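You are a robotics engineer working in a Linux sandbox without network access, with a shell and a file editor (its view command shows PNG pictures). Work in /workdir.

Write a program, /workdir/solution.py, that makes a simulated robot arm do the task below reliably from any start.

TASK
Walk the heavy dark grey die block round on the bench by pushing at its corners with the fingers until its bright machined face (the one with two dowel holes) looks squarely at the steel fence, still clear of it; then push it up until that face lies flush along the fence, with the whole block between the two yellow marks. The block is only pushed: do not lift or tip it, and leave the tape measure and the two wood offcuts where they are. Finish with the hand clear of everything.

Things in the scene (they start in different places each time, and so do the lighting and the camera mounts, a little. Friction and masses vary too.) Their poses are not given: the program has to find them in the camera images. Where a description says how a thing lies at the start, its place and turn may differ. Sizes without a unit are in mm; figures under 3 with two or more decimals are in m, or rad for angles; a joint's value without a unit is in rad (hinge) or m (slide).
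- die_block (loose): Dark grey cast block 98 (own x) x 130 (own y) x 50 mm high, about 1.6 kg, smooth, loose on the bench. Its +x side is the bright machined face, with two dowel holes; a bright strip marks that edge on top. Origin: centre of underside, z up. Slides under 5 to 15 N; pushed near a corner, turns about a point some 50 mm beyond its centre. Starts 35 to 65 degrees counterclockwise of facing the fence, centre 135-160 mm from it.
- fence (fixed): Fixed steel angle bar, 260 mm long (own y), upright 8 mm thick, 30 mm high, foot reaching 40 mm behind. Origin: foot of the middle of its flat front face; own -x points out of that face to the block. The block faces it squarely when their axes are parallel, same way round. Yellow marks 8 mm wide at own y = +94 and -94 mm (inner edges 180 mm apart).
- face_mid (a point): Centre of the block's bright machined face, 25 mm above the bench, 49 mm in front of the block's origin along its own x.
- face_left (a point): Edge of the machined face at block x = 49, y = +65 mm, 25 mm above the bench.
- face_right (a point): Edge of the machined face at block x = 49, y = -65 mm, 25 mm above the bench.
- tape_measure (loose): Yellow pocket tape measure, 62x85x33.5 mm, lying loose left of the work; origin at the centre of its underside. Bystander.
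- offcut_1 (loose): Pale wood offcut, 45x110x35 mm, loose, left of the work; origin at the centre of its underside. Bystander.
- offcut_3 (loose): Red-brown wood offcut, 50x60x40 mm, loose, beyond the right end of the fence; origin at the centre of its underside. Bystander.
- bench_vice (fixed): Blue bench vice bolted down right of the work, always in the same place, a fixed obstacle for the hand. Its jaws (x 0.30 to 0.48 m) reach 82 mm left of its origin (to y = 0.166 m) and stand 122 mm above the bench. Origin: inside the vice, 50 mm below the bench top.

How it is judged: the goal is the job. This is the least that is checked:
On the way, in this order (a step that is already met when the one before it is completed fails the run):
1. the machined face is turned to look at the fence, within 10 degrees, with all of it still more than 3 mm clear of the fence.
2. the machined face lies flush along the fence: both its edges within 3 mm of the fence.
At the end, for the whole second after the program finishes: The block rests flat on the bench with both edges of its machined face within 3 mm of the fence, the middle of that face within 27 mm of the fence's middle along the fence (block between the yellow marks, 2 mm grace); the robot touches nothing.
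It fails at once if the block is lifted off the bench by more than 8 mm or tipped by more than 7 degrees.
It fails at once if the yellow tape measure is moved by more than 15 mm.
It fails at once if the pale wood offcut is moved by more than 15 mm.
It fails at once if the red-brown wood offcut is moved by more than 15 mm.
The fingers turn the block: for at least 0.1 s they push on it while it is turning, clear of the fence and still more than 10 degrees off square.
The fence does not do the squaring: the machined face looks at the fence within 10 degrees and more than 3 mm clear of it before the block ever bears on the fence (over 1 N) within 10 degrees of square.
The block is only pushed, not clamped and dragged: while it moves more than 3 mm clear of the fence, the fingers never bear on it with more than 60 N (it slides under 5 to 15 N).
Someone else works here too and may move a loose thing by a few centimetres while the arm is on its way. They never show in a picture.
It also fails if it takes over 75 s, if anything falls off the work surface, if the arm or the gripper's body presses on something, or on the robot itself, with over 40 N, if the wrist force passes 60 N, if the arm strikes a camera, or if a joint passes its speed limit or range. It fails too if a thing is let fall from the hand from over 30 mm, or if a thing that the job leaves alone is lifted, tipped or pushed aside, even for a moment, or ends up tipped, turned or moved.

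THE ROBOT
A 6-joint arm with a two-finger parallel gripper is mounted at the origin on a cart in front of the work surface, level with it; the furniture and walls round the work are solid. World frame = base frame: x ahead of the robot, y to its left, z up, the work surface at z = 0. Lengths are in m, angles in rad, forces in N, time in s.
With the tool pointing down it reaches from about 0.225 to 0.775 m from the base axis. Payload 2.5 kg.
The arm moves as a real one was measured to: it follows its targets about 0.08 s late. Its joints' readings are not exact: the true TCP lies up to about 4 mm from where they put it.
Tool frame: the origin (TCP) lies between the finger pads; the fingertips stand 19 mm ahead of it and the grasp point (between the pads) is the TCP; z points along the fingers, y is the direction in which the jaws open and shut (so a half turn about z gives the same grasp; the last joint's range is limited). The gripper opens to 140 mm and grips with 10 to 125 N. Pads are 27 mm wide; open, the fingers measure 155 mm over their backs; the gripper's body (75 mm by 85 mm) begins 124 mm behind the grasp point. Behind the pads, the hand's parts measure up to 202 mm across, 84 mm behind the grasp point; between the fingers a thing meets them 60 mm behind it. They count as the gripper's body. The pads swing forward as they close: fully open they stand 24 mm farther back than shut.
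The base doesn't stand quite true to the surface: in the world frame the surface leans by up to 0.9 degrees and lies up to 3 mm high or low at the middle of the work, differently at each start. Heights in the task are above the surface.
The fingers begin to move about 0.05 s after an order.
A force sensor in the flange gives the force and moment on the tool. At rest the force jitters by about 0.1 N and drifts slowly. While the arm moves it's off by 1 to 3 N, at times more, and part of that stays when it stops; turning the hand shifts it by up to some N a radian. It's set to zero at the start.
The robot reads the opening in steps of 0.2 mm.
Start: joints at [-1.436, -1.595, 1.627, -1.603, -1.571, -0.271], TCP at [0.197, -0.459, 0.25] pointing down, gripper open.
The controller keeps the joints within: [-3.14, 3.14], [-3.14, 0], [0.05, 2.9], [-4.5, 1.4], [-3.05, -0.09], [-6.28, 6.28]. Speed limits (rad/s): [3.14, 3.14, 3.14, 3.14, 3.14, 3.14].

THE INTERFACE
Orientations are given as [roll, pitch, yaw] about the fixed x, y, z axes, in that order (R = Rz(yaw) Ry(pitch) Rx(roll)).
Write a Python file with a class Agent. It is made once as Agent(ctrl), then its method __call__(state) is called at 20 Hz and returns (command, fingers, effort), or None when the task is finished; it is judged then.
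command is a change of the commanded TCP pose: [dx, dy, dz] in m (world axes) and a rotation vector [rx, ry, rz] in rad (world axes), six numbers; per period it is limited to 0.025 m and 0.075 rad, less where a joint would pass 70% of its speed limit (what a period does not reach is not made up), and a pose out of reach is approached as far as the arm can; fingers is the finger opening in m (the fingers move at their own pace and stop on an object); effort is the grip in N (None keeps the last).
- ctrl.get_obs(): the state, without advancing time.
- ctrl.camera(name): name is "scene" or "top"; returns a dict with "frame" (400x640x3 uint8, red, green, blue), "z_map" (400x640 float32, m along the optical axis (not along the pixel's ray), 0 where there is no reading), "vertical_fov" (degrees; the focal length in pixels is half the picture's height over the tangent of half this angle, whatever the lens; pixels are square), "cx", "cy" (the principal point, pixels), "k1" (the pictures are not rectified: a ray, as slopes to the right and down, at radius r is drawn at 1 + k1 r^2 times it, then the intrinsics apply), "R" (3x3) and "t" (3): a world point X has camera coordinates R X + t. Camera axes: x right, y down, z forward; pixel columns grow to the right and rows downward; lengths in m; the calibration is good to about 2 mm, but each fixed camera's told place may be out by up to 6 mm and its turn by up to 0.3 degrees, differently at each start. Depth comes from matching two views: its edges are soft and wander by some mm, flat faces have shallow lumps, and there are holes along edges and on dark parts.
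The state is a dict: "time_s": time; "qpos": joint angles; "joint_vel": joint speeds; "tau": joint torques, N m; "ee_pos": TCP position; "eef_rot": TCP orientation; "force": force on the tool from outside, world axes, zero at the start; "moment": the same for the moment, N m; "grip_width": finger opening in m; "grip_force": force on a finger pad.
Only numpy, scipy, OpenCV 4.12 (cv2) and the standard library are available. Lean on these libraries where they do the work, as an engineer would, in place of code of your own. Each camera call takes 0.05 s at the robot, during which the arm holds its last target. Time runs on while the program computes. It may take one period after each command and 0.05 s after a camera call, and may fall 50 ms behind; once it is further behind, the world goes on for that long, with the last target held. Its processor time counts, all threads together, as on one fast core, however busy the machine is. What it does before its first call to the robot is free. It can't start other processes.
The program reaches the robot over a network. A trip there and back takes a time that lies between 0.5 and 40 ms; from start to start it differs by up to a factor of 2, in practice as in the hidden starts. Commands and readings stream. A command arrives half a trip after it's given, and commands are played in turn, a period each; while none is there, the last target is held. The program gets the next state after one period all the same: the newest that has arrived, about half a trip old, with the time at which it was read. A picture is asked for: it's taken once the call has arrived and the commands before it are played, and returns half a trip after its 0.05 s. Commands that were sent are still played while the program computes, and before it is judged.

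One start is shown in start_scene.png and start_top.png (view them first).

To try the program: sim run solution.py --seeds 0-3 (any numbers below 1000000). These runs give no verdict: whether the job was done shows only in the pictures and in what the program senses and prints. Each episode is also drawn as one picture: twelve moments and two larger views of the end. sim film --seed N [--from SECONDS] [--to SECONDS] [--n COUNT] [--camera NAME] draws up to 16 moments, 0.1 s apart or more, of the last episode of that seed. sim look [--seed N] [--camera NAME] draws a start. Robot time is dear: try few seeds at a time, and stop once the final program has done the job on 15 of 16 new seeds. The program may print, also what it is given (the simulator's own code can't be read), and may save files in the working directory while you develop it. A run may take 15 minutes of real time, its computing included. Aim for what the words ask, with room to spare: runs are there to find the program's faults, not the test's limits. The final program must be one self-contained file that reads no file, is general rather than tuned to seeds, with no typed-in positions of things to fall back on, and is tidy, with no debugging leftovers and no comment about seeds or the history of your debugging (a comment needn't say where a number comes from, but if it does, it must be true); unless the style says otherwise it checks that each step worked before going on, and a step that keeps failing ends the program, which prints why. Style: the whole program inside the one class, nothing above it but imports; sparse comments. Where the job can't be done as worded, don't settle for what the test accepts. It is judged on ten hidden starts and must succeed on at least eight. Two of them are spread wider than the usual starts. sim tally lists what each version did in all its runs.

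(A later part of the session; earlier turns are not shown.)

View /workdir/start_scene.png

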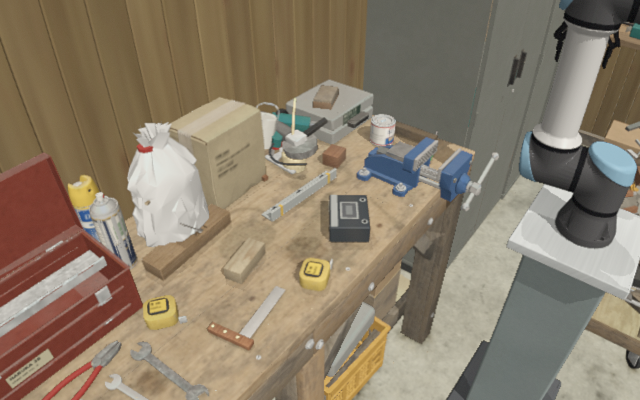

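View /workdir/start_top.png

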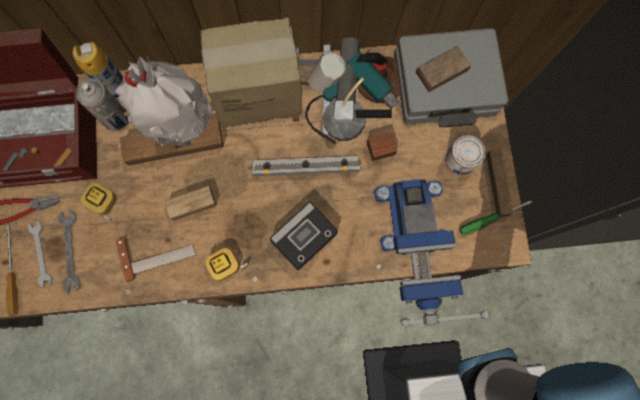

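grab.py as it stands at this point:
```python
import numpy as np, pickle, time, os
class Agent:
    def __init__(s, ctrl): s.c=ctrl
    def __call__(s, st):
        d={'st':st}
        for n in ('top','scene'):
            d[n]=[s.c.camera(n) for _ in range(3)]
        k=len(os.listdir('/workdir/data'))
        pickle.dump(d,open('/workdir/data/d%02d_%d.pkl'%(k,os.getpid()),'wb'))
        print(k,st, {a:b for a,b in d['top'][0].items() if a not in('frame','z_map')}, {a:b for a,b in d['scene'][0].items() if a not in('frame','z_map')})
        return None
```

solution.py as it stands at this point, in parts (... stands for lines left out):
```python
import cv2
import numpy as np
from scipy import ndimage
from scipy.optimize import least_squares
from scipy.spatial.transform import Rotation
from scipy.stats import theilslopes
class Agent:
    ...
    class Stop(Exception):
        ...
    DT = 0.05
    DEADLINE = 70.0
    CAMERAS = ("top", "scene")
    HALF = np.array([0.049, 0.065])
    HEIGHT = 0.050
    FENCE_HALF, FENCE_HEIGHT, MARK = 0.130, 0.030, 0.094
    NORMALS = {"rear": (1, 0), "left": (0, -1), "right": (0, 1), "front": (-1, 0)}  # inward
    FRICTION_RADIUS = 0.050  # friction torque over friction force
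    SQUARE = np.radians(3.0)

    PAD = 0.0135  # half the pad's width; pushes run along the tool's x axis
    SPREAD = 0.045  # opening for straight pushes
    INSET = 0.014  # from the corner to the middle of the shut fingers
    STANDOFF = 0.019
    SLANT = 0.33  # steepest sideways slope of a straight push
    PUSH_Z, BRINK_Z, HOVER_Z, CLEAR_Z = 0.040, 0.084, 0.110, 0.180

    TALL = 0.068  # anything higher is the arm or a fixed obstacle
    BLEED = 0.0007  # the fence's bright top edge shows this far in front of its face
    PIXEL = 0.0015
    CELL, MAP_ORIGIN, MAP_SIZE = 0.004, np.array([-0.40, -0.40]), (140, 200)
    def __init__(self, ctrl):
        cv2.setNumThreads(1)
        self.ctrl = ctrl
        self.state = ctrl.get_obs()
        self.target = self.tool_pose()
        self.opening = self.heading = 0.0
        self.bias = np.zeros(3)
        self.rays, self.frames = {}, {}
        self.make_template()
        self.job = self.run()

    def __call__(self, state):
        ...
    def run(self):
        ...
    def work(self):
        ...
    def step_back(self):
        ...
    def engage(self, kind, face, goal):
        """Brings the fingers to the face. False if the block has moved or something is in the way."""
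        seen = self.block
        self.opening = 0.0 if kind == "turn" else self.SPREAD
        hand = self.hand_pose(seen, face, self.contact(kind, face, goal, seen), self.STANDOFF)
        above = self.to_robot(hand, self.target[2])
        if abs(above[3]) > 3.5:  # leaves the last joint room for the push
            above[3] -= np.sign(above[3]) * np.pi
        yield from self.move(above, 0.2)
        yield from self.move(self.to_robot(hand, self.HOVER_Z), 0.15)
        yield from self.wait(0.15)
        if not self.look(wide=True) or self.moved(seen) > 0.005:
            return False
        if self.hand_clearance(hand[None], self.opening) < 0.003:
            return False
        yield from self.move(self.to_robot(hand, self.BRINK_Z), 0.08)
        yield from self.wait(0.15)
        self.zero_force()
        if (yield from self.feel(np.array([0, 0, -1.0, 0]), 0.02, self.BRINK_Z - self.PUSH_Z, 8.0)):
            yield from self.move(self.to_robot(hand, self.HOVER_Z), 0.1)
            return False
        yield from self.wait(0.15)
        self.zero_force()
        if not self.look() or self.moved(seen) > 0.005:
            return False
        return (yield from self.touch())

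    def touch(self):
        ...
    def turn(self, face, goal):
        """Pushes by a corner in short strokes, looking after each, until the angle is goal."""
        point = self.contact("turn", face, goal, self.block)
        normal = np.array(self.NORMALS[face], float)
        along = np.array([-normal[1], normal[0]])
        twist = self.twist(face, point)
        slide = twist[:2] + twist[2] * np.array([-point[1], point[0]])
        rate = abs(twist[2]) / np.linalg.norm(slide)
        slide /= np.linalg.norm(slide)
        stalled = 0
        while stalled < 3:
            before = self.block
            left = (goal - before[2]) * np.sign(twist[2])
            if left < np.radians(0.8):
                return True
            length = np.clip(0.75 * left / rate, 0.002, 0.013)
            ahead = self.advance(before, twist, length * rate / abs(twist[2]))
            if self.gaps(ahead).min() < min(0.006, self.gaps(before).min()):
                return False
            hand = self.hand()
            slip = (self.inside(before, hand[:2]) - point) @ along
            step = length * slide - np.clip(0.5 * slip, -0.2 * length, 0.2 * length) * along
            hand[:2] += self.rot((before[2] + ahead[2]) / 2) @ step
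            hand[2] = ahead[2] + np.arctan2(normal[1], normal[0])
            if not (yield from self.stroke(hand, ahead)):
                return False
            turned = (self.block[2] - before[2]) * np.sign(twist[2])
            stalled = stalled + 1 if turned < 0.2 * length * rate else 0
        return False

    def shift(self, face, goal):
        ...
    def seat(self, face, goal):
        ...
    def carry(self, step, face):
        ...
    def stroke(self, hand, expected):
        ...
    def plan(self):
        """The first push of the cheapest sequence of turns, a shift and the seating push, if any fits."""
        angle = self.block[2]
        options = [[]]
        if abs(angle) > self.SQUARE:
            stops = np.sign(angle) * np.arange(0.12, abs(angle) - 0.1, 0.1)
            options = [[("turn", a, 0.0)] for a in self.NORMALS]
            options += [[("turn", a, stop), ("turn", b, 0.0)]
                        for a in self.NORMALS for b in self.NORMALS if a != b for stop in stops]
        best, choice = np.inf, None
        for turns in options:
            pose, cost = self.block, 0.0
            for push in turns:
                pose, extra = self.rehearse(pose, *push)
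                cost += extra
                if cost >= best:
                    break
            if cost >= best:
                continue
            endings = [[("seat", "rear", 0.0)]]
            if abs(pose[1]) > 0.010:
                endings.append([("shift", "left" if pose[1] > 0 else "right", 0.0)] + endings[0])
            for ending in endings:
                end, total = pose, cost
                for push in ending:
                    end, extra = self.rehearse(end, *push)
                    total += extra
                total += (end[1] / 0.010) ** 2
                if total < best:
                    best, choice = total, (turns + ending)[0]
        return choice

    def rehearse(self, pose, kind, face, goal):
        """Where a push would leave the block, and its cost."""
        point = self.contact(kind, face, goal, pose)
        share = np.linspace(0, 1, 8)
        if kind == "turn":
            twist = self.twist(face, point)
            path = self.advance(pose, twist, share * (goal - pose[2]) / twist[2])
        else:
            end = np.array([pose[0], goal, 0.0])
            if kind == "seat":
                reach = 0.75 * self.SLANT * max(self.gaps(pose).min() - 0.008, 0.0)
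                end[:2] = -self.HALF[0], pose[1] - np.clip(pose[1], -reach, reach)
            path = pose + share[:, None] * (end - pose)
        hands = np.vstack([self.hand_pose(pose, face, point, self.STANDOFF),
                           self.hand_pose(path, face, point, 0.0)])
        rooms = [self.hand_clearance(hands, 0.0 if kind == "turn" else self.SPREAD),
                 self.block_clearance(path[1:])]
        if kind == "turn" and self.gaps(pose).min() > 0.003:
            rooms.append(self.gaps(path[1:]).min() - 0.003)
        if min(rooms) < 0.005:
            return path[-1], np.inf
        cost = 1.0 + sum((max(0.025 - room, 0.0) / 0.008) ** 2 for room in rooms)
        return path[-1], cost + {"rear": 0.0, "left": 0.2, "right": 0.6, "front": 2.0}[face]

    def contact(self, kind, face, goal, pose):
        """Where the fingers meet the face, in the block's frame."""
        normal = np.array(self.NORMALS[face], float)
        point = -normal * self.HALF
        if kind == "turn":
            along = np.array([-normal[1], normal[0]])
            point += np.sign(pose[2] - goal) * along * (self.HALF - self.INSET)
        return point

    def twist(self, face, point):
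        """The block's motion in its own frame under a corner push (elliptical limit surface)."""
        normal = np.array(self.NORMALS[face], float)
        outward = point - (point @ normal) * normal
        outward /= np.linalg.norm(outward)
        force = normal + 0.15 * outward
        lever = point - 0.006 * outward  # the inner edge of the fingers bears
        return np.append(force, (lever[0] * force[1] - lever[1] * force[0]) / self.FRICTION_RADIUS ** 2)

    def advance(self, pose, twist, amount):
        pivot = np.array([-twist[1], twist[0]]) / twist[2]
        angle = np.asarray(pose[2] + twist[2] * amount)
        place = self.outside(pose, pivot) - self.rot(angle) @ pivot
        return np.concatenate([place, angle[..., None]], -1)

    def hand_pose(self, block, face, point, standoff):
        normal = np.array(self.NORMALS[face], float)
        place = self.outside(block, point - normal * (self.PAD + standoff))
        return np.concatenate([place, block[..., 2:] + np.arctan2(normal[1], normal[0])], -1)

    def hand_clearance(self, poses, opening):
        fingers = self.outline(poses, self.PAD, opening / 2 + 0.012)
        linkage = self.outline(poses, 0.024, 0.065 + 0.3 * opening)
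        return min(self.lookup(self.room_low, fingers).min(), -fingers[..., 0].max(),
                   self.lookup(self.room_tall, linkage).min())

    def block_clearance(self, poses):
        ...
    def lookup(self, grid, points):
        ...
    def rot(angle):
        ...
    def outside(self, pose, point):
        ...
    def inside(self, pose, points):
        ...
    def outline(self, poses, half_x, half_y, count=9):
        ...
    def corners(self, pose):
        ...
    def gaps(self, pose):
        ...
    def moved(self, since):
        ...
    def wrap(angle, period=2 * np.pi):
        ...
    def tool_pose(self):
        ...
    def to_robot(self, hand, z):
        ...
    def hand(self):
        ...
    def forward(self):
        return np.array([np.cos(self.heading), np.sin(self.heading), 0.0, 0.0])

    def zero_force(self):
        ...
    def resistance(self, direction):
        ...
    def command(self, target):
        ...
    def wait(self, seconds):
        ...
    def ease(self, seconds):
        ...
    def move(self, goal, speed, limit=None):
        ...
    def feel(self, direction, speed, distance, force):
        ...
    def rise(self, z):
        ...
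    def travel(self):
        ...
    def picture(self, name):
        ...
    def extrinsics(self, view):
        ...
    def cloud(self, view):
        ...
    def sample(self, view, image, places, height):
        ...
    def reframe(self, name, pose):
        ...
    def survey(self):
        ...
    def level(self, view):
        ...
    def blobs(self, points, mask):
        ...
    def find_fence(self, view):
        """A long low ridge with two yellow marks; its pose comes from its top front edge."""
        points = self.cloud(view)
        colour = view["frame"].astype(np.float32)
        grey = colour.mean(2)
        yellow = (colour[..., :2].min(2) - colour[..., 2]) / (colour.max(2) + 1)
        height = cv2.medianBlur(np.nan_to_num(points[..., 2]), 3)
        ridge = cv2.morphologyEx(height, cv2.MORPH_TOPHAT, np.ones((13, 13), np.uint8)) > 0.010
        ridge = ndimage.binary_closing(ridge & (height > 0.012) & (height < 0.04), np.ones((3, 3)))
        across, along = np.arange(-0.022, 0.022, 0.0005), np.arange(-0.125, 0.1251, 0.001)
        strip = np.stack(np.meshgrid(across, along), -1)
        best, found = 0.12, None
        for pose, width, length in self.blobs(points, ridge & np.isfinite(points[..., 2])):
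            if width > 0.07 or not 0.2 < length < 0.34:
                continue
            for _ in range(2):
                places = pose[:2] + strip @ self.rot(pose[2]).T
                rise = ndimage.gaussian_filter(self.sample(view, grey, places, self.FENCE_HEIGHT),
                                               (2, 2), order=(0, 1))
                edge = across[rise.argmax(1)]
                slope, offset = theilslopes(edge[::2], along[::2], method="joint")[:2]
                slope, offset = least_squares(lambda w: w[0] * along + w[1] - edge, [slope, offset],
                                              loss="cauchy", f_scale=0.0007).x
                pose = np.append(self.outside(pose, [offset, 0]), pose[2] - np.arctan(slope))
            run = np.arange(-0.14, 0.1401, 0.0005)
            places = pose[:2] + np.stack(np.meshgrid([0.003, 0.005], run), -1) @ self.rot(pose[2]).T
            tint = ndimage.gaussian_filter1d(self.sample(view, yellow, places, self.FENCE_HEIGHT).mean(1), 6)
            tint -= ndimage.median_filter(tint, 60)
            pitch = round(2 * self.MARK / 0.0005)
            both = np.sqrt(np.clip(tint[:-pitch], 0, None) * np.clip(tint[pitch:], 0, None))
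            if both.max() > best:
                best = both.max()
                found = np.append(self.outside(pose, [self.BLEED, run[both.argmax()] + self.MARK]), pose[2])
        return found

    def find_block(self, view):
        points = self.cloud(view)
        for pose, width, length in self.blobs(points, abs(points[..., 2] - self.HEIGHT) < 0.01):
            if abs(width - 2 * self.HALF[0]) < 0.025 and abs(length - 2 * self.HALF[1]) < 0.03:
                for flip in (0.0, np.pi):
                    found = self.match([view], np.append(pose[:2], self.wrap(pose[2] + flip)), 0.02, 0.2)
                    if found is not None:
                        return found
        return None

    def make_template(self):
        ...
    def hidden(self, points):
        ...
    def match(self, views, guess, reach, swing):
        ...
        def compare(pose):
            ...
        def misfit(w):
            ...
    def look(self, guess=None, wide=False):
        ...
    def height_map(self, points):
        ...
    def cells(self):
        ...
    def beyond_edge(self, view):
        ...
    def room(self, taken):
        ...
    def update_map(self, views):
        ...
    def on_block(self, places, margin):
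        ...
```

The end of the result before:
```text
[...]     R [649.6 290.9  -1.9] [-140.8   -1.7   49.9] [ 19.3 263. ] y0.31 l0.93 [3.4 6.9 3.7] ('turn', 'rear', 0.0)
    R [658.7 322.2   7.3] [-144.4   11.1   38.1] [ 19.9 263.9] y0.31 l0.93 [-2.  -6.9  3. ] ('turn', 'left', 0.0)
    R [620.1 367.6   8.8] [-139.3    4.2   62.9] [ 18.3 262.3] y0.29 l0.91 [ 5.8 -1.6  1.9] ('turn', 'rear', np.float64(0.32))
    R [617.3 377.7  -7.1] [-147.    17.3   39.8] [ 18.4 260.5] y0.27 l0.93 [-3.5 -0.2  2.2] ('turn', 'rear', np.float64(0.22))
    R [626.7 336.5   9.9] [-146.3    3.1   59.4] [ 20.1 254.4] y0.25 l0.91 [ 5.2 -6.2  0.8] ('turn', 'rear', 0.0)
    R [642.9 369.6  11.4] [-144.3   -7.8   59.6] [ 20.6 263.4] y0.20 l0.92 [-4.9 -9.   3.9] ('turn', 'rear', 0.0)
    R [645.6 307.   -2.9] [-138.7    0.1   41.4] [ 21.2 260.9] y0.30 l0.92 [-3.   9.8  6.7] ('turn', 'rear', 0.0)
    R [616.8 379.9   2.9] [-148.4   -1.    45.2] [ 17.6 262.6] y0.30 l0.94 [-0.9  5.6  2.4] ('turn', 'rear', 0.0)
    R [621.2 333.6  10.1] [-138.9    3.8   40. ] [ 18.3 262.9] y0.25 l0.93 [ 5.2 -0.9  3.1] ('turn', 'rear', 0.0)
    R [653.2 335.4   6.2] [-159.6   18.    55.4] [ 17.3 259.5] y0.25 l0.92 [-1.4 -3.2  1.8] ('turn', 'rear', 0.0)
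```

```bash
cd /workdir; rm -f data/r*; sim run grab.py --seeds 111 >/dev/null; ls data; cat > f.py <<'E'
import pickle,glob,numpy as np,cv2
from solution import Agent
np.set_printoptions(precision=3,suppress=True)
d=pickle.load(open(sorted(glob.glob('data/d0*'))[-1],'rb'))
class C:
    def get_obs(s): return d['st']
    def camera(s,n): return d[n][0]
class A(Agent):
    def blobs(s,p,m):
        s.ms.append(m)
        for b in super().blobs(p,m): print(b); yield b
    def match(s,*a): r=super().match(*a); print('match',r); return r
    def find_fence(s,v): r=super().find_fence(v); print('fence',r); s.p=s.cloud(v); return r
a=A(C());a.ms=[]
try:a.survey()
except Exception as e: print(e)
h=cv2.applyColorMap(np.clip((np.nan_to_num(a.p[...,2],nan=-1)+.01)/.08*255,0,255).astype(np.uint8),cv2.COLORMAP_TURBO)
ims=[d['top'][0]['frame'][...,::-1],h]+[np.dstack([m]*3).astype(np.uint8)*255 for m in a.ms[:2]]
ims=[cv2.resize(i[100:300,180:440],None,fx=3,fy=3,interpolation=0) for i in ims]
cv2.imwrite('a.png',np.vstack([np.hstack(ims[:2]),np.hstack(ims[2:])]))
E
python3 f.py | head -40
```

View /workdir/a.png

```text
d00_876.pkl
d01_875.pkl
d02_873.pkl
d03_874.pkl
d04_912.pkl
d05_915.pkl
d06_909.pkl
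d07_918.pkl
d08_1914.pkl
(array([ 0.735, -0.399,  1.568]), 0.010162200927734375, 0.28249920654296873)
(array([ 0.779,  0.303, -1.469]), 0.04780298233032226, 0.10822987365722657)
(array([0.757, 1.103, 1.375]), 0.05127375793457031, 0.06089503479003906)
(array([0.762, 1.026, 0.436]), 0.03518886947631836, 0.09102754211425781)
(array([0.645, 0.288, 0.08 ]), 0.019890079498291014, 0.264499755859375)
(array([ 0.433,  1.045, -1.453]), 0.026417987823486328, 0.09853180694580078)
(array([ 0.483, -0.063,  0.217]), 0.019589212417602538, 0.10380779266357422)
(array([ 0.403,  0.109, -1.298]), 0.023776371002197264, 0.06130645751953125)
fence None
(array([ 0.735, -0.399,  1.568]), 0.010162200927734375, 0.28249920654296873)
(array([ 0.779,  0.303, -1.469]), 0.04780298233032226, 0.10822987365722657)
(array([0.757, 1.103, 1.375]), 0.05127375793457031, 0.06089503479003906)
(array([0.762, 1.026, 0.436]), 0.03518886947631836, 0.09102754211425781)
(array([0.645, 0.288, 0.08 ]), 0.019890079498291014, 0.264499755859375)
(array([ 0.433,  1.045, -1.453]), 0.026417987823486328, 0.09853180694580078)
(array([ 0.483, -0.063,  0.217]), 0.019589212417602538, 0.10380779266357422)
(array([ 0.403,  0.109, -1.298]), 0.023776371002197264, 0.06130645751953125)
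fence None
(array([ 0.735, -0.399,  1.568]), 0.010162200927734375, 0.28249920654296873)
(array([ 0.779,  0.303, -1.469]), 0.04780298233032226, 0.10822987365722657)
(array([0.757, 1.103, 1.375]), 0.05127375793457031, 0.06089503479003906)
(array([0.762, 1.026, 0.436]), 0.03518886947631836, 0.09102754211425781)
(array([0.645, 0.288, 0.08 ]), 0.019890079498291014, 0.264499755859375)
(array([ 0.433,  1.045, -1.453]), 0.026417987823486328, 0.09853180694580078)
(array([ 0.483, -0.063,  0.217]), 0.019589212417602538, 0.10380779266357422)
(array([ 0.403,  0.109, -1.298]), 0.023776371002197264, 0.06130645751953125)
fence None
could not find the fence and the block
```

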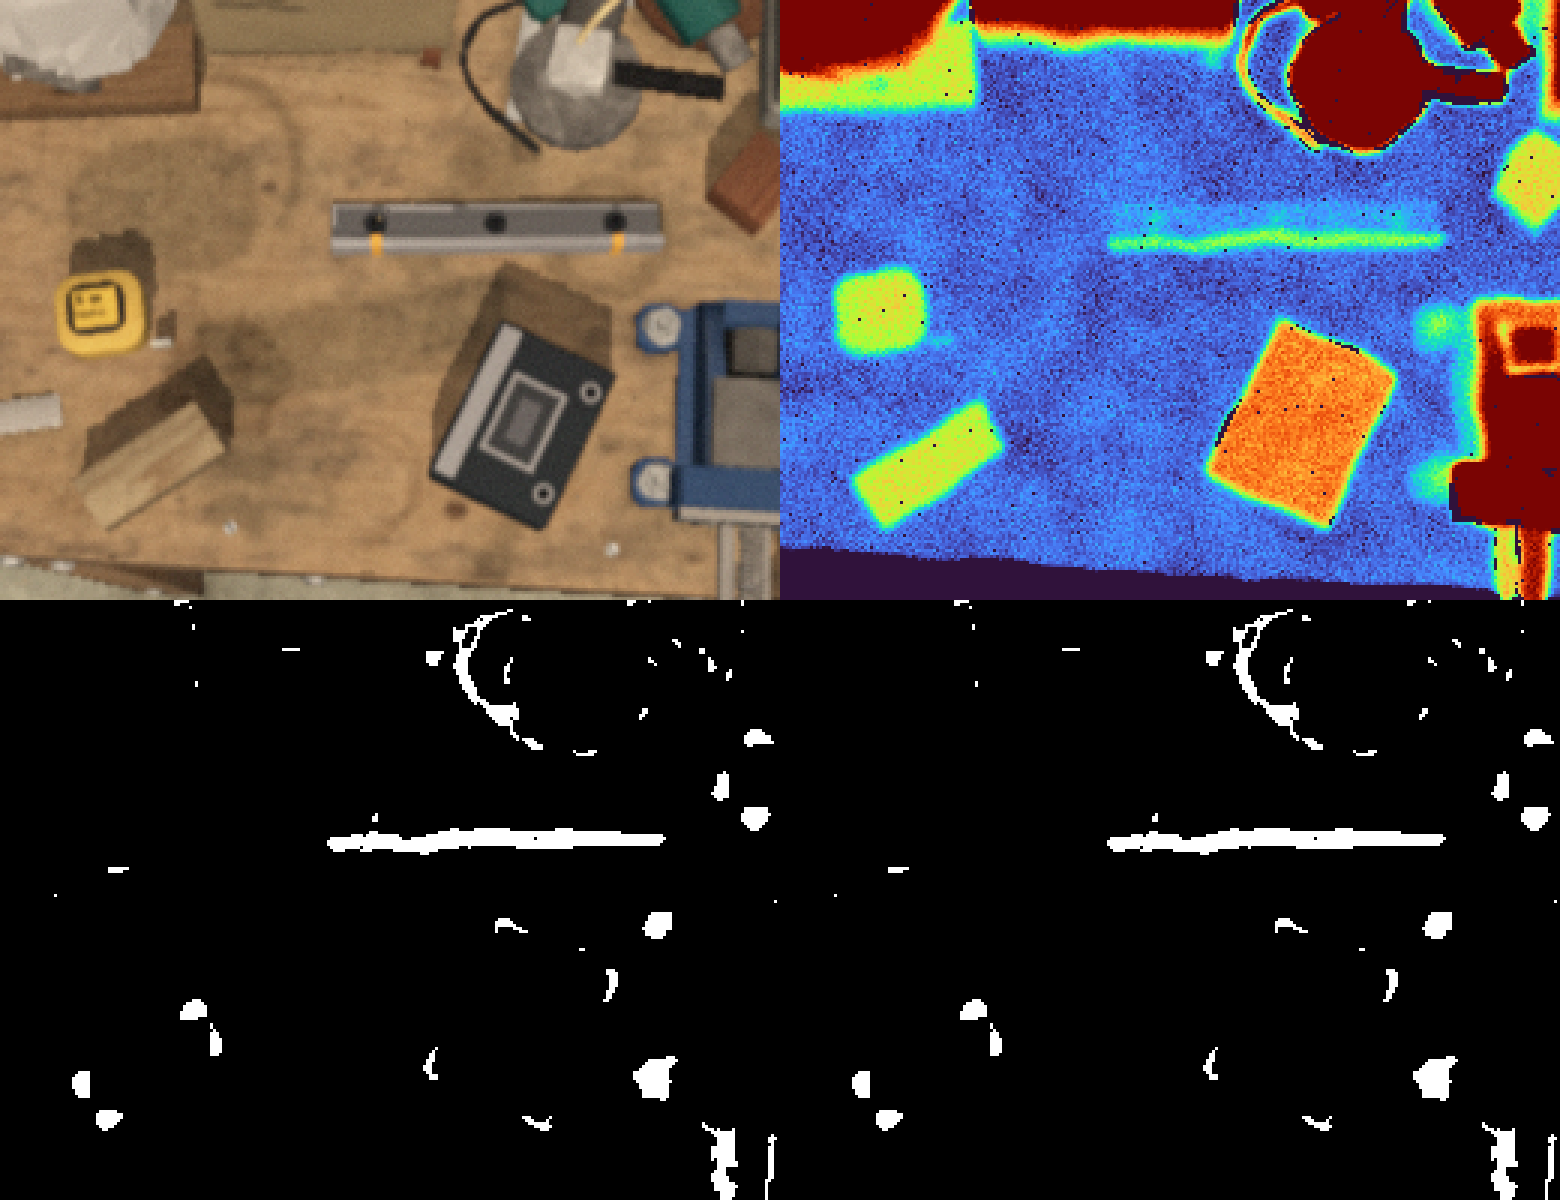

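```bash
cd /workdir; sed -i 's/range(3)/range(1)/; s/^        print(k.*$//' grab.py; sim run grab.py --seeds 140-163 >/dev/null; cat > f.py <<'E'
import pickle,glob,numpy as np,cv2
from solution import Agent
tiles=[]
for fn in sorted(glob.glob('data/d*')):
    d=pickle.load(open(fn,'rb'))
    class C:
        def get_obs(s): return d['st']
        def camera(s,n): return d[n][0]
    a=Agent(C()); v=a.picture('top'); a.level(v); f=a.find_fence(v); ok=f is not None
    if not ok: f=np.array([.641,.288,.08]); print(fn,'fail')
    ac=np.arange(-.025,.05,.00025); al=np.r_[-.08:-.015:.001,.015:.08:.001]
    pl=f[:2]+np.stack(np.meshgrid(ac,al),-1)@a.rot(f[2]).T
    im=a.sample(v,v['frame'].astype(np.float32),pl,0.0); p=im.mean(0)
    t=np.full((250,300,3),255,np.uint8); t[:60]=im[:60,:300,::-1]
    cv2.line(t,(100,60),(100,250),(0,200,0))
    for q,c in((p.mean(1)*.7,(0,0,0)),((p[:,0]-p[:,2])+20,(255,0,0)),((p[:,0]-p[:,2])/(p[:,0]+p[:,2])*400+20,(0,0,255))):
        cv2.polylines(t,[np.c_[np.arange(len(q)),250-q].astype(np.int32)],False,c)
    tiles.append(t)
while len(tiles)%6: tiles.append(t*0)
cv2.imwrite('a.png',np.vstack([np.hstack(tiles[i:i+6]) for i in range(0,len(tiles),6)]))
E
python3 f.py
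```

View /workdir/a.png

```text
data/d08_1914.pkl fail
```

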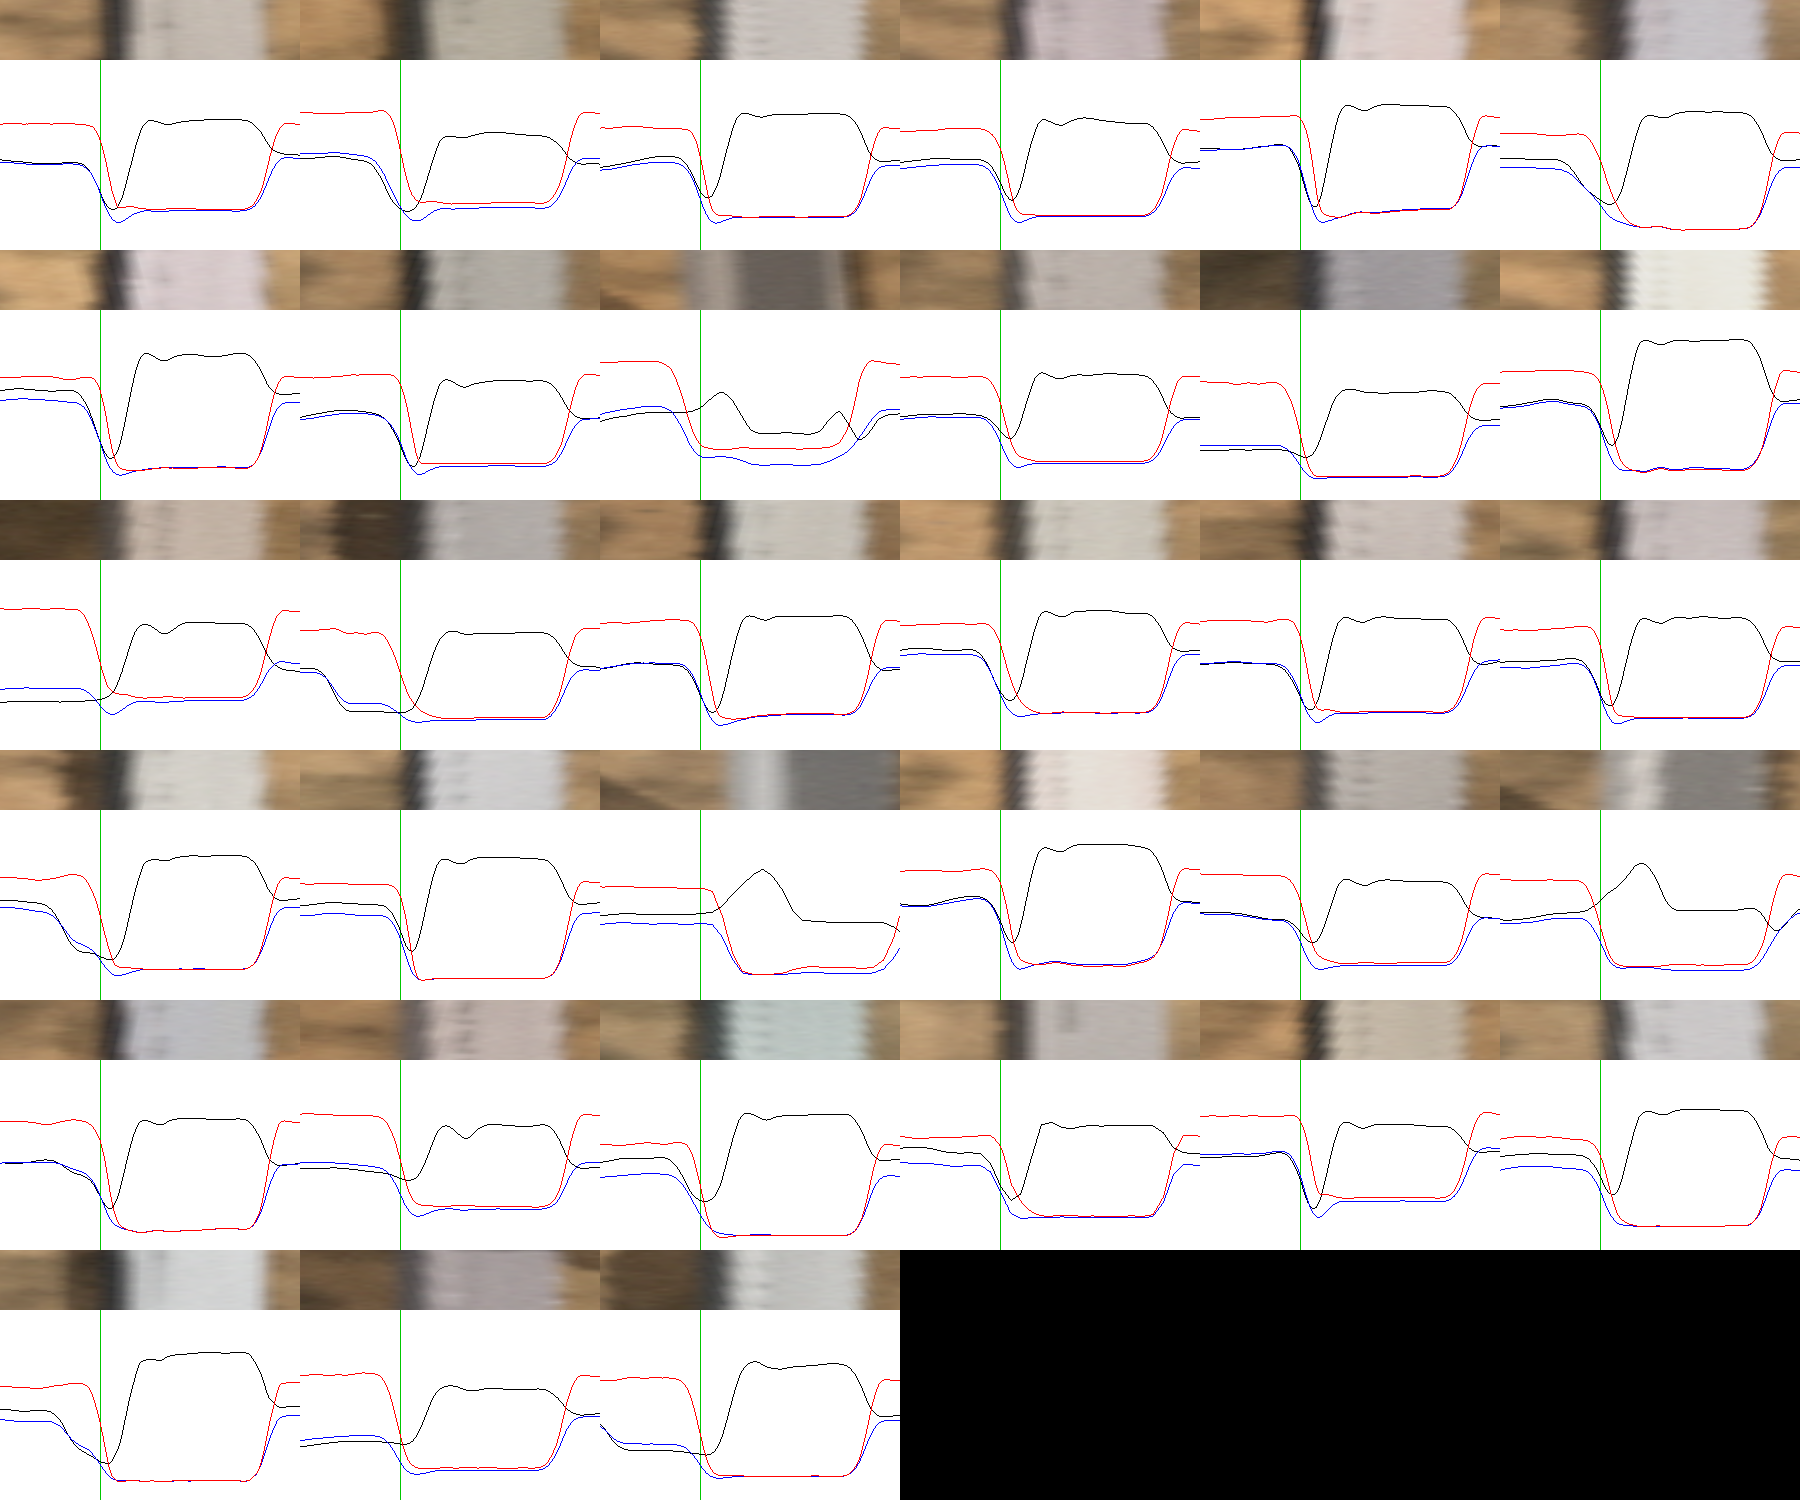

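```bash
cd /workdir; cp solution.py old.py; python3 - <<'E'
s=open('solution.py').read()
def rep(a,b):
    global s
    assert s.count(a)==1,(s.count(a),a)
    s=s.replace(a,b)
def between(a,b,new):
    global s
    i=s.index(a);j=s.index(b,i); s=s[:i]+new+s[j:]
rep("its pose comes from its top front edge.","its pose comes from where steel meets wood.")
rep("        grey = colour.mean(2)\n","        warmth = (colour[..., 0] - colour[..., 2]) / (colour[..., 0] + colour[..., 2] + 1)\n")
between("        across, along = np","        best, found","")
between("            for _ in range(2):\n                places","            run = np.arange",'''            for _ in range(2):
                slope, offset = (self.edge_line(view, -warmth, pose, 0.0, 0.0)
                                 + self.edge_line(view, warmth, pose, *self.FOOT)) / 2
                pose = np.append(self.outside(pose, [offset, 0]), pose[2] - np.arctan(slope))
''')
rep("[self.BLEED, run","[0, run")
between("    BLEED =","    PIXEL","")
rep("    NORMALS =","    FOOT = (0.040, 0.006)  # reach and height of the fence's foot\n    NORMALS =")
rep("    def find_block(",'''    def edge_line(self, view, image, pose, x, height):
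        """Slope and offset of the image's steepest rise near the line at this x of the pose."""
        across, along = np.arange(-0.020, 0.020, 0.00025), np.arange(-0.12, 0.1201, 0.002)
        places = pose[:2] + np.stack(np.meshgrid(x + across, along), -1) @ self.rot(pose[2]).T
        rise = ndimage.gaussian_filter(self.sample(view, image, places, height), (1.5, 6), order=(0, 1))
        edge = across[rise.argmax(1)]
        start = theilslopes(edge, along, method="joint")[:2]
        return least_squares(lambda w: w[0] * along + w[1] - edge, start, loss="cauchy", f_scale=0.0007).x

    def find_block(''')
open('solution.py','w').write(s)
E
cat > f.py <<'E'
import pickle,glob,numpy as np,cv2,old,solution
np.set_printoptions(precision=1,suppress=True);U=np.array([1e3,1e3,57.3]);R=[]
for fn in sorted(glob.glob('data/d*')):
    d=pickle.load(open(fn,'rb'))
    class C:
        def get_obs(s): return d['st']
        def camera(s,n): return d[n][0]
    a=solution.Agent(C()); v=a.picture('top'); a.level(v); f=a.find_fence(v)
    c=v['frame'].astype(np.float32); w=(c[...,0]-c[...,2])/(c[...,0]+c[...,2]+1)
    e=a.edge_line(v,-w,f,0,0)
    o=old.Agent(C()); o.picture('top'); o.frames=a.frames; g=o.find_fence(v)
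    a.survey()
    r=None if g is None else np.append(a.inside(g,f[:2]),f[2]-g[2])*U
    print(fn,r,'front-mean',e*[57.3,1e3],a.block*U,a.plan())
    if r is not None and abs(r[0])<3: R.append(r)
np.set_printoptions(precision=2);print(np.mean(R,0),np.std(R,0))
E
python3 f.py
```

```text
data/d00_876.pkl [0.8 0.  0. ] front-mean [-0.1  0.8] [-143.6  -16.    41. ] ('turn', 'rear', 0.0)
data/d01_875.pkl [-0.1  0.   0.1] front-mean [0.1 0.2] [-153.3  -13.6   50.3] ('turn', 'rear', 0.0)
data/d02_873.pkl [ 0.4  0.  -0.1] front-mean [0.1 0.3] [-135.3    7.1   55.6] ('turn', 'rear', 0.0)
data/d03_874.pkl [ 0.7 -0.   0.1] front-mean [-0.   0.8] [-158.2   -2.2   39.6] ('turn', 'rear', 0.0)
data/d04_912.pkl [ 1.7 -0.  -0. ] front-mean [0.1 1.4] [-159.4   -4.7   36.3] ('turn', 'rear', 0.0)
data/d05_915.pkl [ 0.6  0.  -0. ] front-mean [0.1 0.5] [-136.1    5.2   44.8] ('turn', 'rear', 0.0)
data/d06_909.pkl [ 0.9 -0.5  0. ] front-mean [-0.   0.7] [-136.7   -5.9   50.4] ('turn', 'rear', 0.0)
data/d07_918.pkl [ 1.1 -0.   0.1] front-mean [-0.  1.] [-153.8   15.3   59.3] ('turn', 'left', np.float64(0.32))
data/d08_1914.pkl None front-mean [-0.1 -0.2] [-141.3  -15.7   63.7] ('turn', 'left', np.float64(0.7200000000000001))
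data/d09_1958.pkl [ 0.6 -0.   0. ] front-mean [-0.1  0.5] [-143.4   15.1   38.4] ('turn', 'left', 0.0)
data/d10_1957.pkl [-0.4  0.  -0. ] front-mean [0.  0.1] [-145.2    2.3   41.4] ('turn', 'rear', 0.0)
data/d11_1960.pkl [ 1.4 -0.  -0. ] front-mean [0.1 1.1] [-142.1   16.    42.6] ('turn', 'rear', 0.0)
data/d12_1961.pkl [-0.6 -0.  -0.1] front-mean [ 0.  -0.2] [-137.1   -5.    35.1] ('turn', 'rear', 0.0)
data/d13_1995.pkl [-0.5  0.  -0. ] front-mean [0.  0.1] [-148.5   19.6   36.1] ('turn', 'left', 0.0)
data/d14_1992.pkl [1.1 0.  0. ] front-mean [-0.   0.6] [-139.     7.3   57.8] ('turn', 'rear', 0.0)
data/d15_1989.pkl [ 0.6 -0.   0. ] front-mean [-0.   0.5] [-153.4  -17.2   59.5] ('turn', 'rear', 0.0)
data/d16_1998.pkl [ 0.9  0.  -0. ] front-mean [0.1 0.5] [-141.9   11.4   43.5] ('turn', 'rear', np.float64(0.22))
data/d17_2024.pkl [ 0.7 -0.   0.1] front-mean [-0.   0.6] [-153.3    5.8   37.4] ('turn', 'rear', 0.0)
data/d18_2021.pkl [ 0.3  0.  -0. ] front-mean [0.  0.3] [-150.4   17.5   41.5] ('turn', 'left', 0.0)
data/d19_2027.pkl [ 1.   0.5 -0. ] front-mean [0.  0.9] [-143.7    8.9   38.2] ('turn', 'rear', 0.0)
data/d20_2030.pkl [ 7.1 -0.6 -0.1] front-mean [ 0.1 -0.5] [-158.1  -17.5   61.2] None
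data/d21_2053.pkl [1.1 0.  0. ] front-mean [0.  0.8] [-157.8   -0.6   36.4] ('turn', 'rear', 0.0)
data/d22_2056.pkl [ 0.4 -0.   0. ] front-mean [0.  0.6] [-150.9   17.9   52.3] ('turn', 'rear', 0.0)
data/d23_2059.pkl [0.2 0.  0. ] front-mean [-0.  -0.4] [-137.5  -16.9   61. ] ('turn', 'rear', 0.0)
data/d24_2062.pkl [0.9 0.  0. ] front-mean [-0.   0.9] [-152.   -12.6   44.2] ('turn', 'rear', 0.0)
data/d25_2085.pkl [-0.  -0.   0.1] front-mean [-0.   0.1] [-158.5    9.    38. ] ('turn', 'rear', 0.0)
data/d26_2088.pkl [0.3 0.  0. ] front-mean [-0.  0.] [-136.4   -8.4   58.4] ('turn', 'rear', 0.0)
data/d27_2091.pkl [ 0.9 -0.   0. ] front-mean [-0.   0.7] [-141.8   19.4   64.5] ('turn', 'rear', np.float64(0.52))
data/d28_2104.pkl [ 1.1 -0.   0.1] front-mean [0.  1.2] [-136.    -4.4   62.1] ('turn', 'rear', 0.0)
data/d29_2117.pkl [1.  0.5 0.1] front-mean [0.  0.9] [-145.    -5.8   35.2] ('turn', 'rear', 0.0)
data/d30_2120.pkl [ 0.4 -0.   0.1] front-mean [-0.  0.] [-146.1  -12.6   42.1] ('turn', 'rear', 0.0)
data/d31_2123.pkl [-1.  -0.5 -0. ] front-mean [0.  0.1] [-159.5    3.9   41.3] ('turn', 'rear', 0.0)
data/d32_2131.pkl [-0.3  0.   0. ] front-mean [0. 0.] [-150.1   15.8   60.2] ('turn', 'rear', np.float64(0.42000000000000004))
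[ 0.53 -0.    0.02] [0.6  0.18 0.05]
```

```bash
cd /workdir; python3 - <<'E'
s=open('solution.py').read()
def rep(a,b):
    global s
    assert s.count(a)==1,(s.count(a),a)
    s=s.replace(a,b)
def between(a,b,new):
    global s
    i=s.index(a);j=s.index(b,i); s=s[:i]+new+s[j:]
between("                slope, offset = (self.edge_line","                pose = np.append(self.outside(pose, [offset","                slope, offset = self.foot_edge(view, warmth, pose)\n")
between("    def edge_line","        across, along",'''    def foot_edge(self, view, warmth, pose):
        """Slope and offset of the back edge of the fence's foot, against where the pose puts it."""
        reach, height = self.FOOT
''')
rep("x + across","reach + across");rep("self.sample(view, image, places, height), (1.5","self.sample(view, warmth, places, height), (1.5")
open('solution.py','w').write(s)
E
cat > g.py <<'E'
import pickle,glob,numpy as np,cv2,solution
np.set_printoptions(precision=1,suppress=True);U=np.array([1e3,1e3,57.3]);R=[]
d=pickle.load(open(glob.glob('data/d20*')[0],'rb'))
class C:
    def get_obs(s): return d['st']
    def camera(s,n): return d[n][0]
a=solution.Agent(C());a.survey();print(a.fence*U,a.block*U,a.plan())
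K=5
im=cv2.resize(np.dstack([a.room_low<0,a.tall,a.room_edge<0]).astype(np.uint8)*200,None,fx=K,fy=K,interpolation=0)
def dr(p,hx,hy,c): cv2.polylines(im,[(((a.outline(p,hx,hy,2)[[0,1,3,2]]-a.MAP_ORIGIN)/a.CELL*K+2)[:,::-1]).astype(np.int32)],True,c)
dr(a.block,*a.HALF,(255,255,255))
for f in a.NORMALS:
    pt=a.contact('turn',f,0,a.block);tw=a.twist(f,pt)
    path=a.advance(a.block,tw,np.linspace(0,1,8)*(0-a.block[2])/tw[2]);h=np.vstack([a.hand_pose(a.block,f,pt,.019),a.hand_pose(path,f,pt,0)])
    print(f,np.array([a.hand_clearance(x[None],0) for x in h])*1e3,np.array([a.block_clearance(x[None]) for x in path])*1e3,path[-1]*U)
    if f=='rear': dr(h[0],.024,.065,(0,255,0));dr(h[0],.0135,.012,(0,255,0))
cv2.imwrite('a.png',np.hstack([im[::-1,::-1],cv2.resize(d['top'][0]['frame'][110:310,230:460,::-1],(805,700))]))
E
python3 g.py
```

View /workdir/a.png

```text
[658.4 292.1   3.4] [-158.6  -17.2   61.1] None
rear [ -2.   15.2  21.2  32.   46.1  61.   76.1  91.2 105.8] [28.3 37.  41.7 41.3 39.  39.8 42.7 48.1] [-120.5   13.8    0. ]
left [ 98.5  88.9  94.2  98.2 101.7 104.6  97.3  81.8  61.4] [28.3 25.3 20.4 13.9  6.5 -2.  -2.  -2. ] [-116.8  -68.7    0. ]
right [-2.  -2.  -2.  -2.  -2.  -2.   3.4 19.2 34.2] [28.3 29.6 22.1 13.1 16.9 30.3 46.5 45.5] [-200.4   34.3    0. ]
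front [57.5 66.6 57.7 60.2 43.5 25.2  3.1 -2.  -2. ] [28.3 25.  13.7  3.1 -2.  -2.  -2.  -2. ] [-196.7  -48.1    0. ]
```

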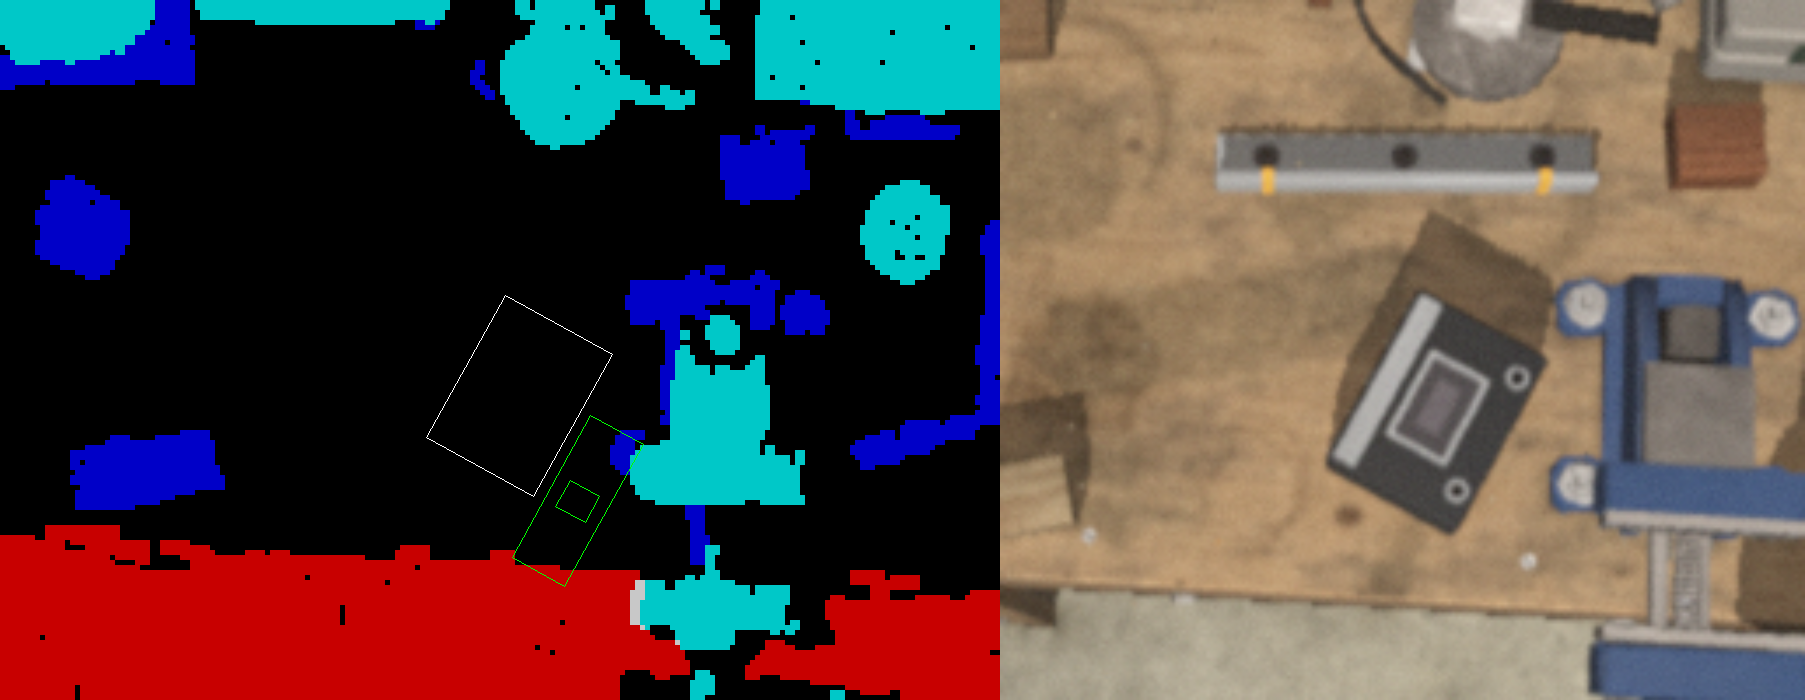

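```bash
cd /workdir; python3 - <<'E'
s=open('solution.py').read()
def rep(a,b):
    global s
    assert s.count(a)==1,(s.count(a),a)
    s=s.replace(a,b)
def between(a,b,new):
    global s
    i=s.index(a);j=s.index(b,i); s=s[:i]+new+s[j:]
rep("    PAD = 0.0135  # half the pad's width; pushes run along the tool's x axis\n","    PAD = np.array([0.0135, 0.0075])  # half size of the shut fingers; pushes run along tool x\n    SKEW = 0.45  # the hand may be turned this far from the push to keep clear of things\n")
rep("INSET = 0.014  # from the corner to the middle of the shut fingers","INSET = 0.021  # from the block's corner to where the fingers bear")
rep("self.opening = self.heading = 0.0","self.opening = self.heading = self.skew = 0.0")
rep('''        hand = self.hand_pose(seen, face, self.contact(kind, face, goal, seen), self.STANDOFF)
''','''        self.skew = self.rehearse(seen, kind, face, goal)[2]
        hand = self.hand_pose(seen, face, self.contact(kind, face, goal, seen), self.skew, self.STANDOFF)
''')
rep("            slip = (self.inside(before, hand[:2]) - point) @ along\n","            wanted = self.hand_pose(before, face, point, self.skew)\n            slip = (hand - wanted)[:2] @ self.rot(before[2]) @ along\n")
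rep("            hand[2] = ahead[2] + np.arctan2(normal[1], normal[0])\n","            hand[2] = wanted[2] + ahead[2] - before[2]\n")
rep("pose, extra = self.rehearse","pose, extra, _ = self.rehearse");rep("end, extra = self.rehearse","end, extra, _ = self.rehearse")
rep('"""Where a push would leave the block, and its cost."""','"""Where a push would leave the block, its cost, and the best skew of the hand."""')
between("        hands = np.vstack","    def contact",'''        cost = 1.0 + {"rear": 0.0, "left": 0.2, "right": 0.6, "front": 2.0}[face]
        cost += self.crowding(self.block_clearance(path[1:]))
        if kind == "turn" and self.gaps(pose).min() > 0.003:
            cost += self.crowding(self.gaps(path[1:]).min() - 0.003)
        stances = []
        for skew in (0.0, self.SKEW, -self.SKEW) if kind == "turn" else (0.0,):
            hands = np.vstack([self.hand_pose(pose, face, point, skew, self.STANDOFF),
                               self.hand_pose(path, face, point, skew)])
            room = self.hand_clearance(hands, 0.0 if kind == "turn" else self.SPREAD)
            stances.append((self.crowding(room) + abs(skew), skew))
        extra, skew = min(stances)
        return path[-1], cost + extra, skew

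    @staticmethod
    def crowding(room):
        return np.inf if room < 0.005 else (max(0.025 - room, 0.0) / 0.008) ** 2

''')
between("        outward /= np","    def advance",'''        force = normal + 0.15 * outward / np.linalg.norm(outward)
        return np.append(force, (point[0] * force[1] - point[1] * force[0]) / self.FRICTION_RADIUS ** 2)

''')
between("    def hand_pose","    def hand_clearance",'''    def hand_pose(self, block, face, point, skew, standoff=0.0):
        """The hand that bears on the point: with its leading edge, or by a corner its inner one."""
        normal = np.array(self.NORMALS[face], float)
        angle = np.arctan2(normal[1], normal[0]) + skew
        side = np.sign(skew if skew else point @ [-normal[1], normal[0]])
        place = point - normal * standoff - self.rot(angle) @ (self.PAD * [1, -side])
        return np.concatenate([self.outside(block, place), block[..., 2:] + angle], -1)

''')
rep("self.outline(poses, self.PAD, opening","self.outline(poses, self.PAD[0], opening")
rep("        return np.array([np.cos(self.heading), np.sin(self.heading), 0.0, 0.0])","        return np.array([np.cos(self.heading - self.skew), np.sin(self.heading - self.skew), 0.0, 0.0])")
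rep('"""The hand that bears on the point: with its leading edge, or by a corner its inner one."""','"""The hand\'s pose when the fingers bear on the point; by a corner, one edge of them does."""')
open('solution.py','w').write(s)
E
cat > off3.py <<'E'
import pickle,glob,time,numpy as np,collections
from solution import Agent
np.set_printoptions(precision=1,suppress=True)
U=np.array([1e3,1e3,57.3]);rng=np.random.default_rng(0);cnt=collections.Counter();T=0
for fn in sorted(glob.glob('data/d*.pkl')):
    d=pickle.load(open(fn,'rb'))
    class C:
        def get_obs(s): return d['st']
        def camera(s,n): return d[n][0]
    a=Agent(C()); a.survey(); b0=a.block
    for i in range(13):
        t=rng.uniform(0,6.28); p0=b0+np.array([.03*np.cos(t),.03*np.sin(t),rng.uniform(-.2,.2)])*(i>0)
        if a.block_clearance(p0[None])<.003: continue
        a.block=p0; seq=[]
        for _ in range(6):
            t=time.process_time();p=a.plan();T=max(T,time.process_time()-t)
            if p is None: print('  fail',fn,i,a.fence*U,p0*U,seq);seq=['fail'];break
            a.block,c,sk=a.rehearse(a.block,*p); seq.append(p[0][:2]+p[1][:2]+('*' if sk else ''))
            if p[0]=='seat':
                if abs(a.block[1])>.02: print('  off',fn,i,a.fence*U,p0*U,seq,a.block*U)
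                break
        if i==0 and 'd20' in fn: print(seq)
        cnt[tuple(seq)]+=1
print(cnt,sum(cnt.values()),T)
E
OMP_NUM_THREADS=1 python3 off3.py
```

```text
  off data/d00_876.pkl 5 [666.8 304.9  -0.8] [-130.8  -43.9   29.7] ['ture', 'sere'] [-49.  -21.3   0. ]
  fail data/d08_1914.pkl 4 [635.9 290.8   3.5] [-120.5  -37.2   63.1] []
  fail data/d08_1914.pkl 5 [635.9 290.8   3.5] [-115.9  -31.5   69.9] []
  fail data/d08_1914.pkl 8 [635.9 290.8   3.5] [-121.1  -37.8   66.8] []
  fail data/d08_1914.pkl 10 [635.9 290.8   3.5] [-155.3  -42.4   59.6] []
  fail data/d08_1914.pkl 11 [635.9 290.8   3.5] [-148.8  -44.9   62.8] []
['tule', 'ture*', 'sere']
  fail data/d20_2030.pkl 3 [658.4 292.1   3.4] [-181.2  -36.8   57.1] []
  fail data/d20_2030.pkl 4 [658.4 292.1   3.4] [-164.8  -46.5   60.7] []
  fail data/d20_2030.pkl 6 [658.4 292.1   3.4] [-144.1  -43.4   55.6] []
  fail data/d20_2030.pkl 12 [658.4 292.1   3.4] [-163.8  -46.7   53. ] []
Counter({('ture', 'sere'): 193, ('tule', 'sere'): 67, ('ture', 'shle', 'sere'): 63, ('ture', 'tule', 'sere'): 30, ('ture*', 'sere'): 18, ('tule', 'ture', 'sere'): 9, ('fail',): 9, ('tufr', 'sere'): 8, ('tule', 'ture*', 'sere'): 6, ('turi', 'tule', 'sere'): 5, ('turi', 'sere'): 5, ('tule*', 'sere'): 4, ('tufr*', 'sere'): 3, ('tule*', 'ture', 'sere'): 3, ('turi', 'ture', 'sere'): 2, ('turi*', 'ture', 'sere'): 1, ('tufr*', 'ture', 'sere'): 1, ('turi*', 'sere'): 1}) 428 0.4650338889999972
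```

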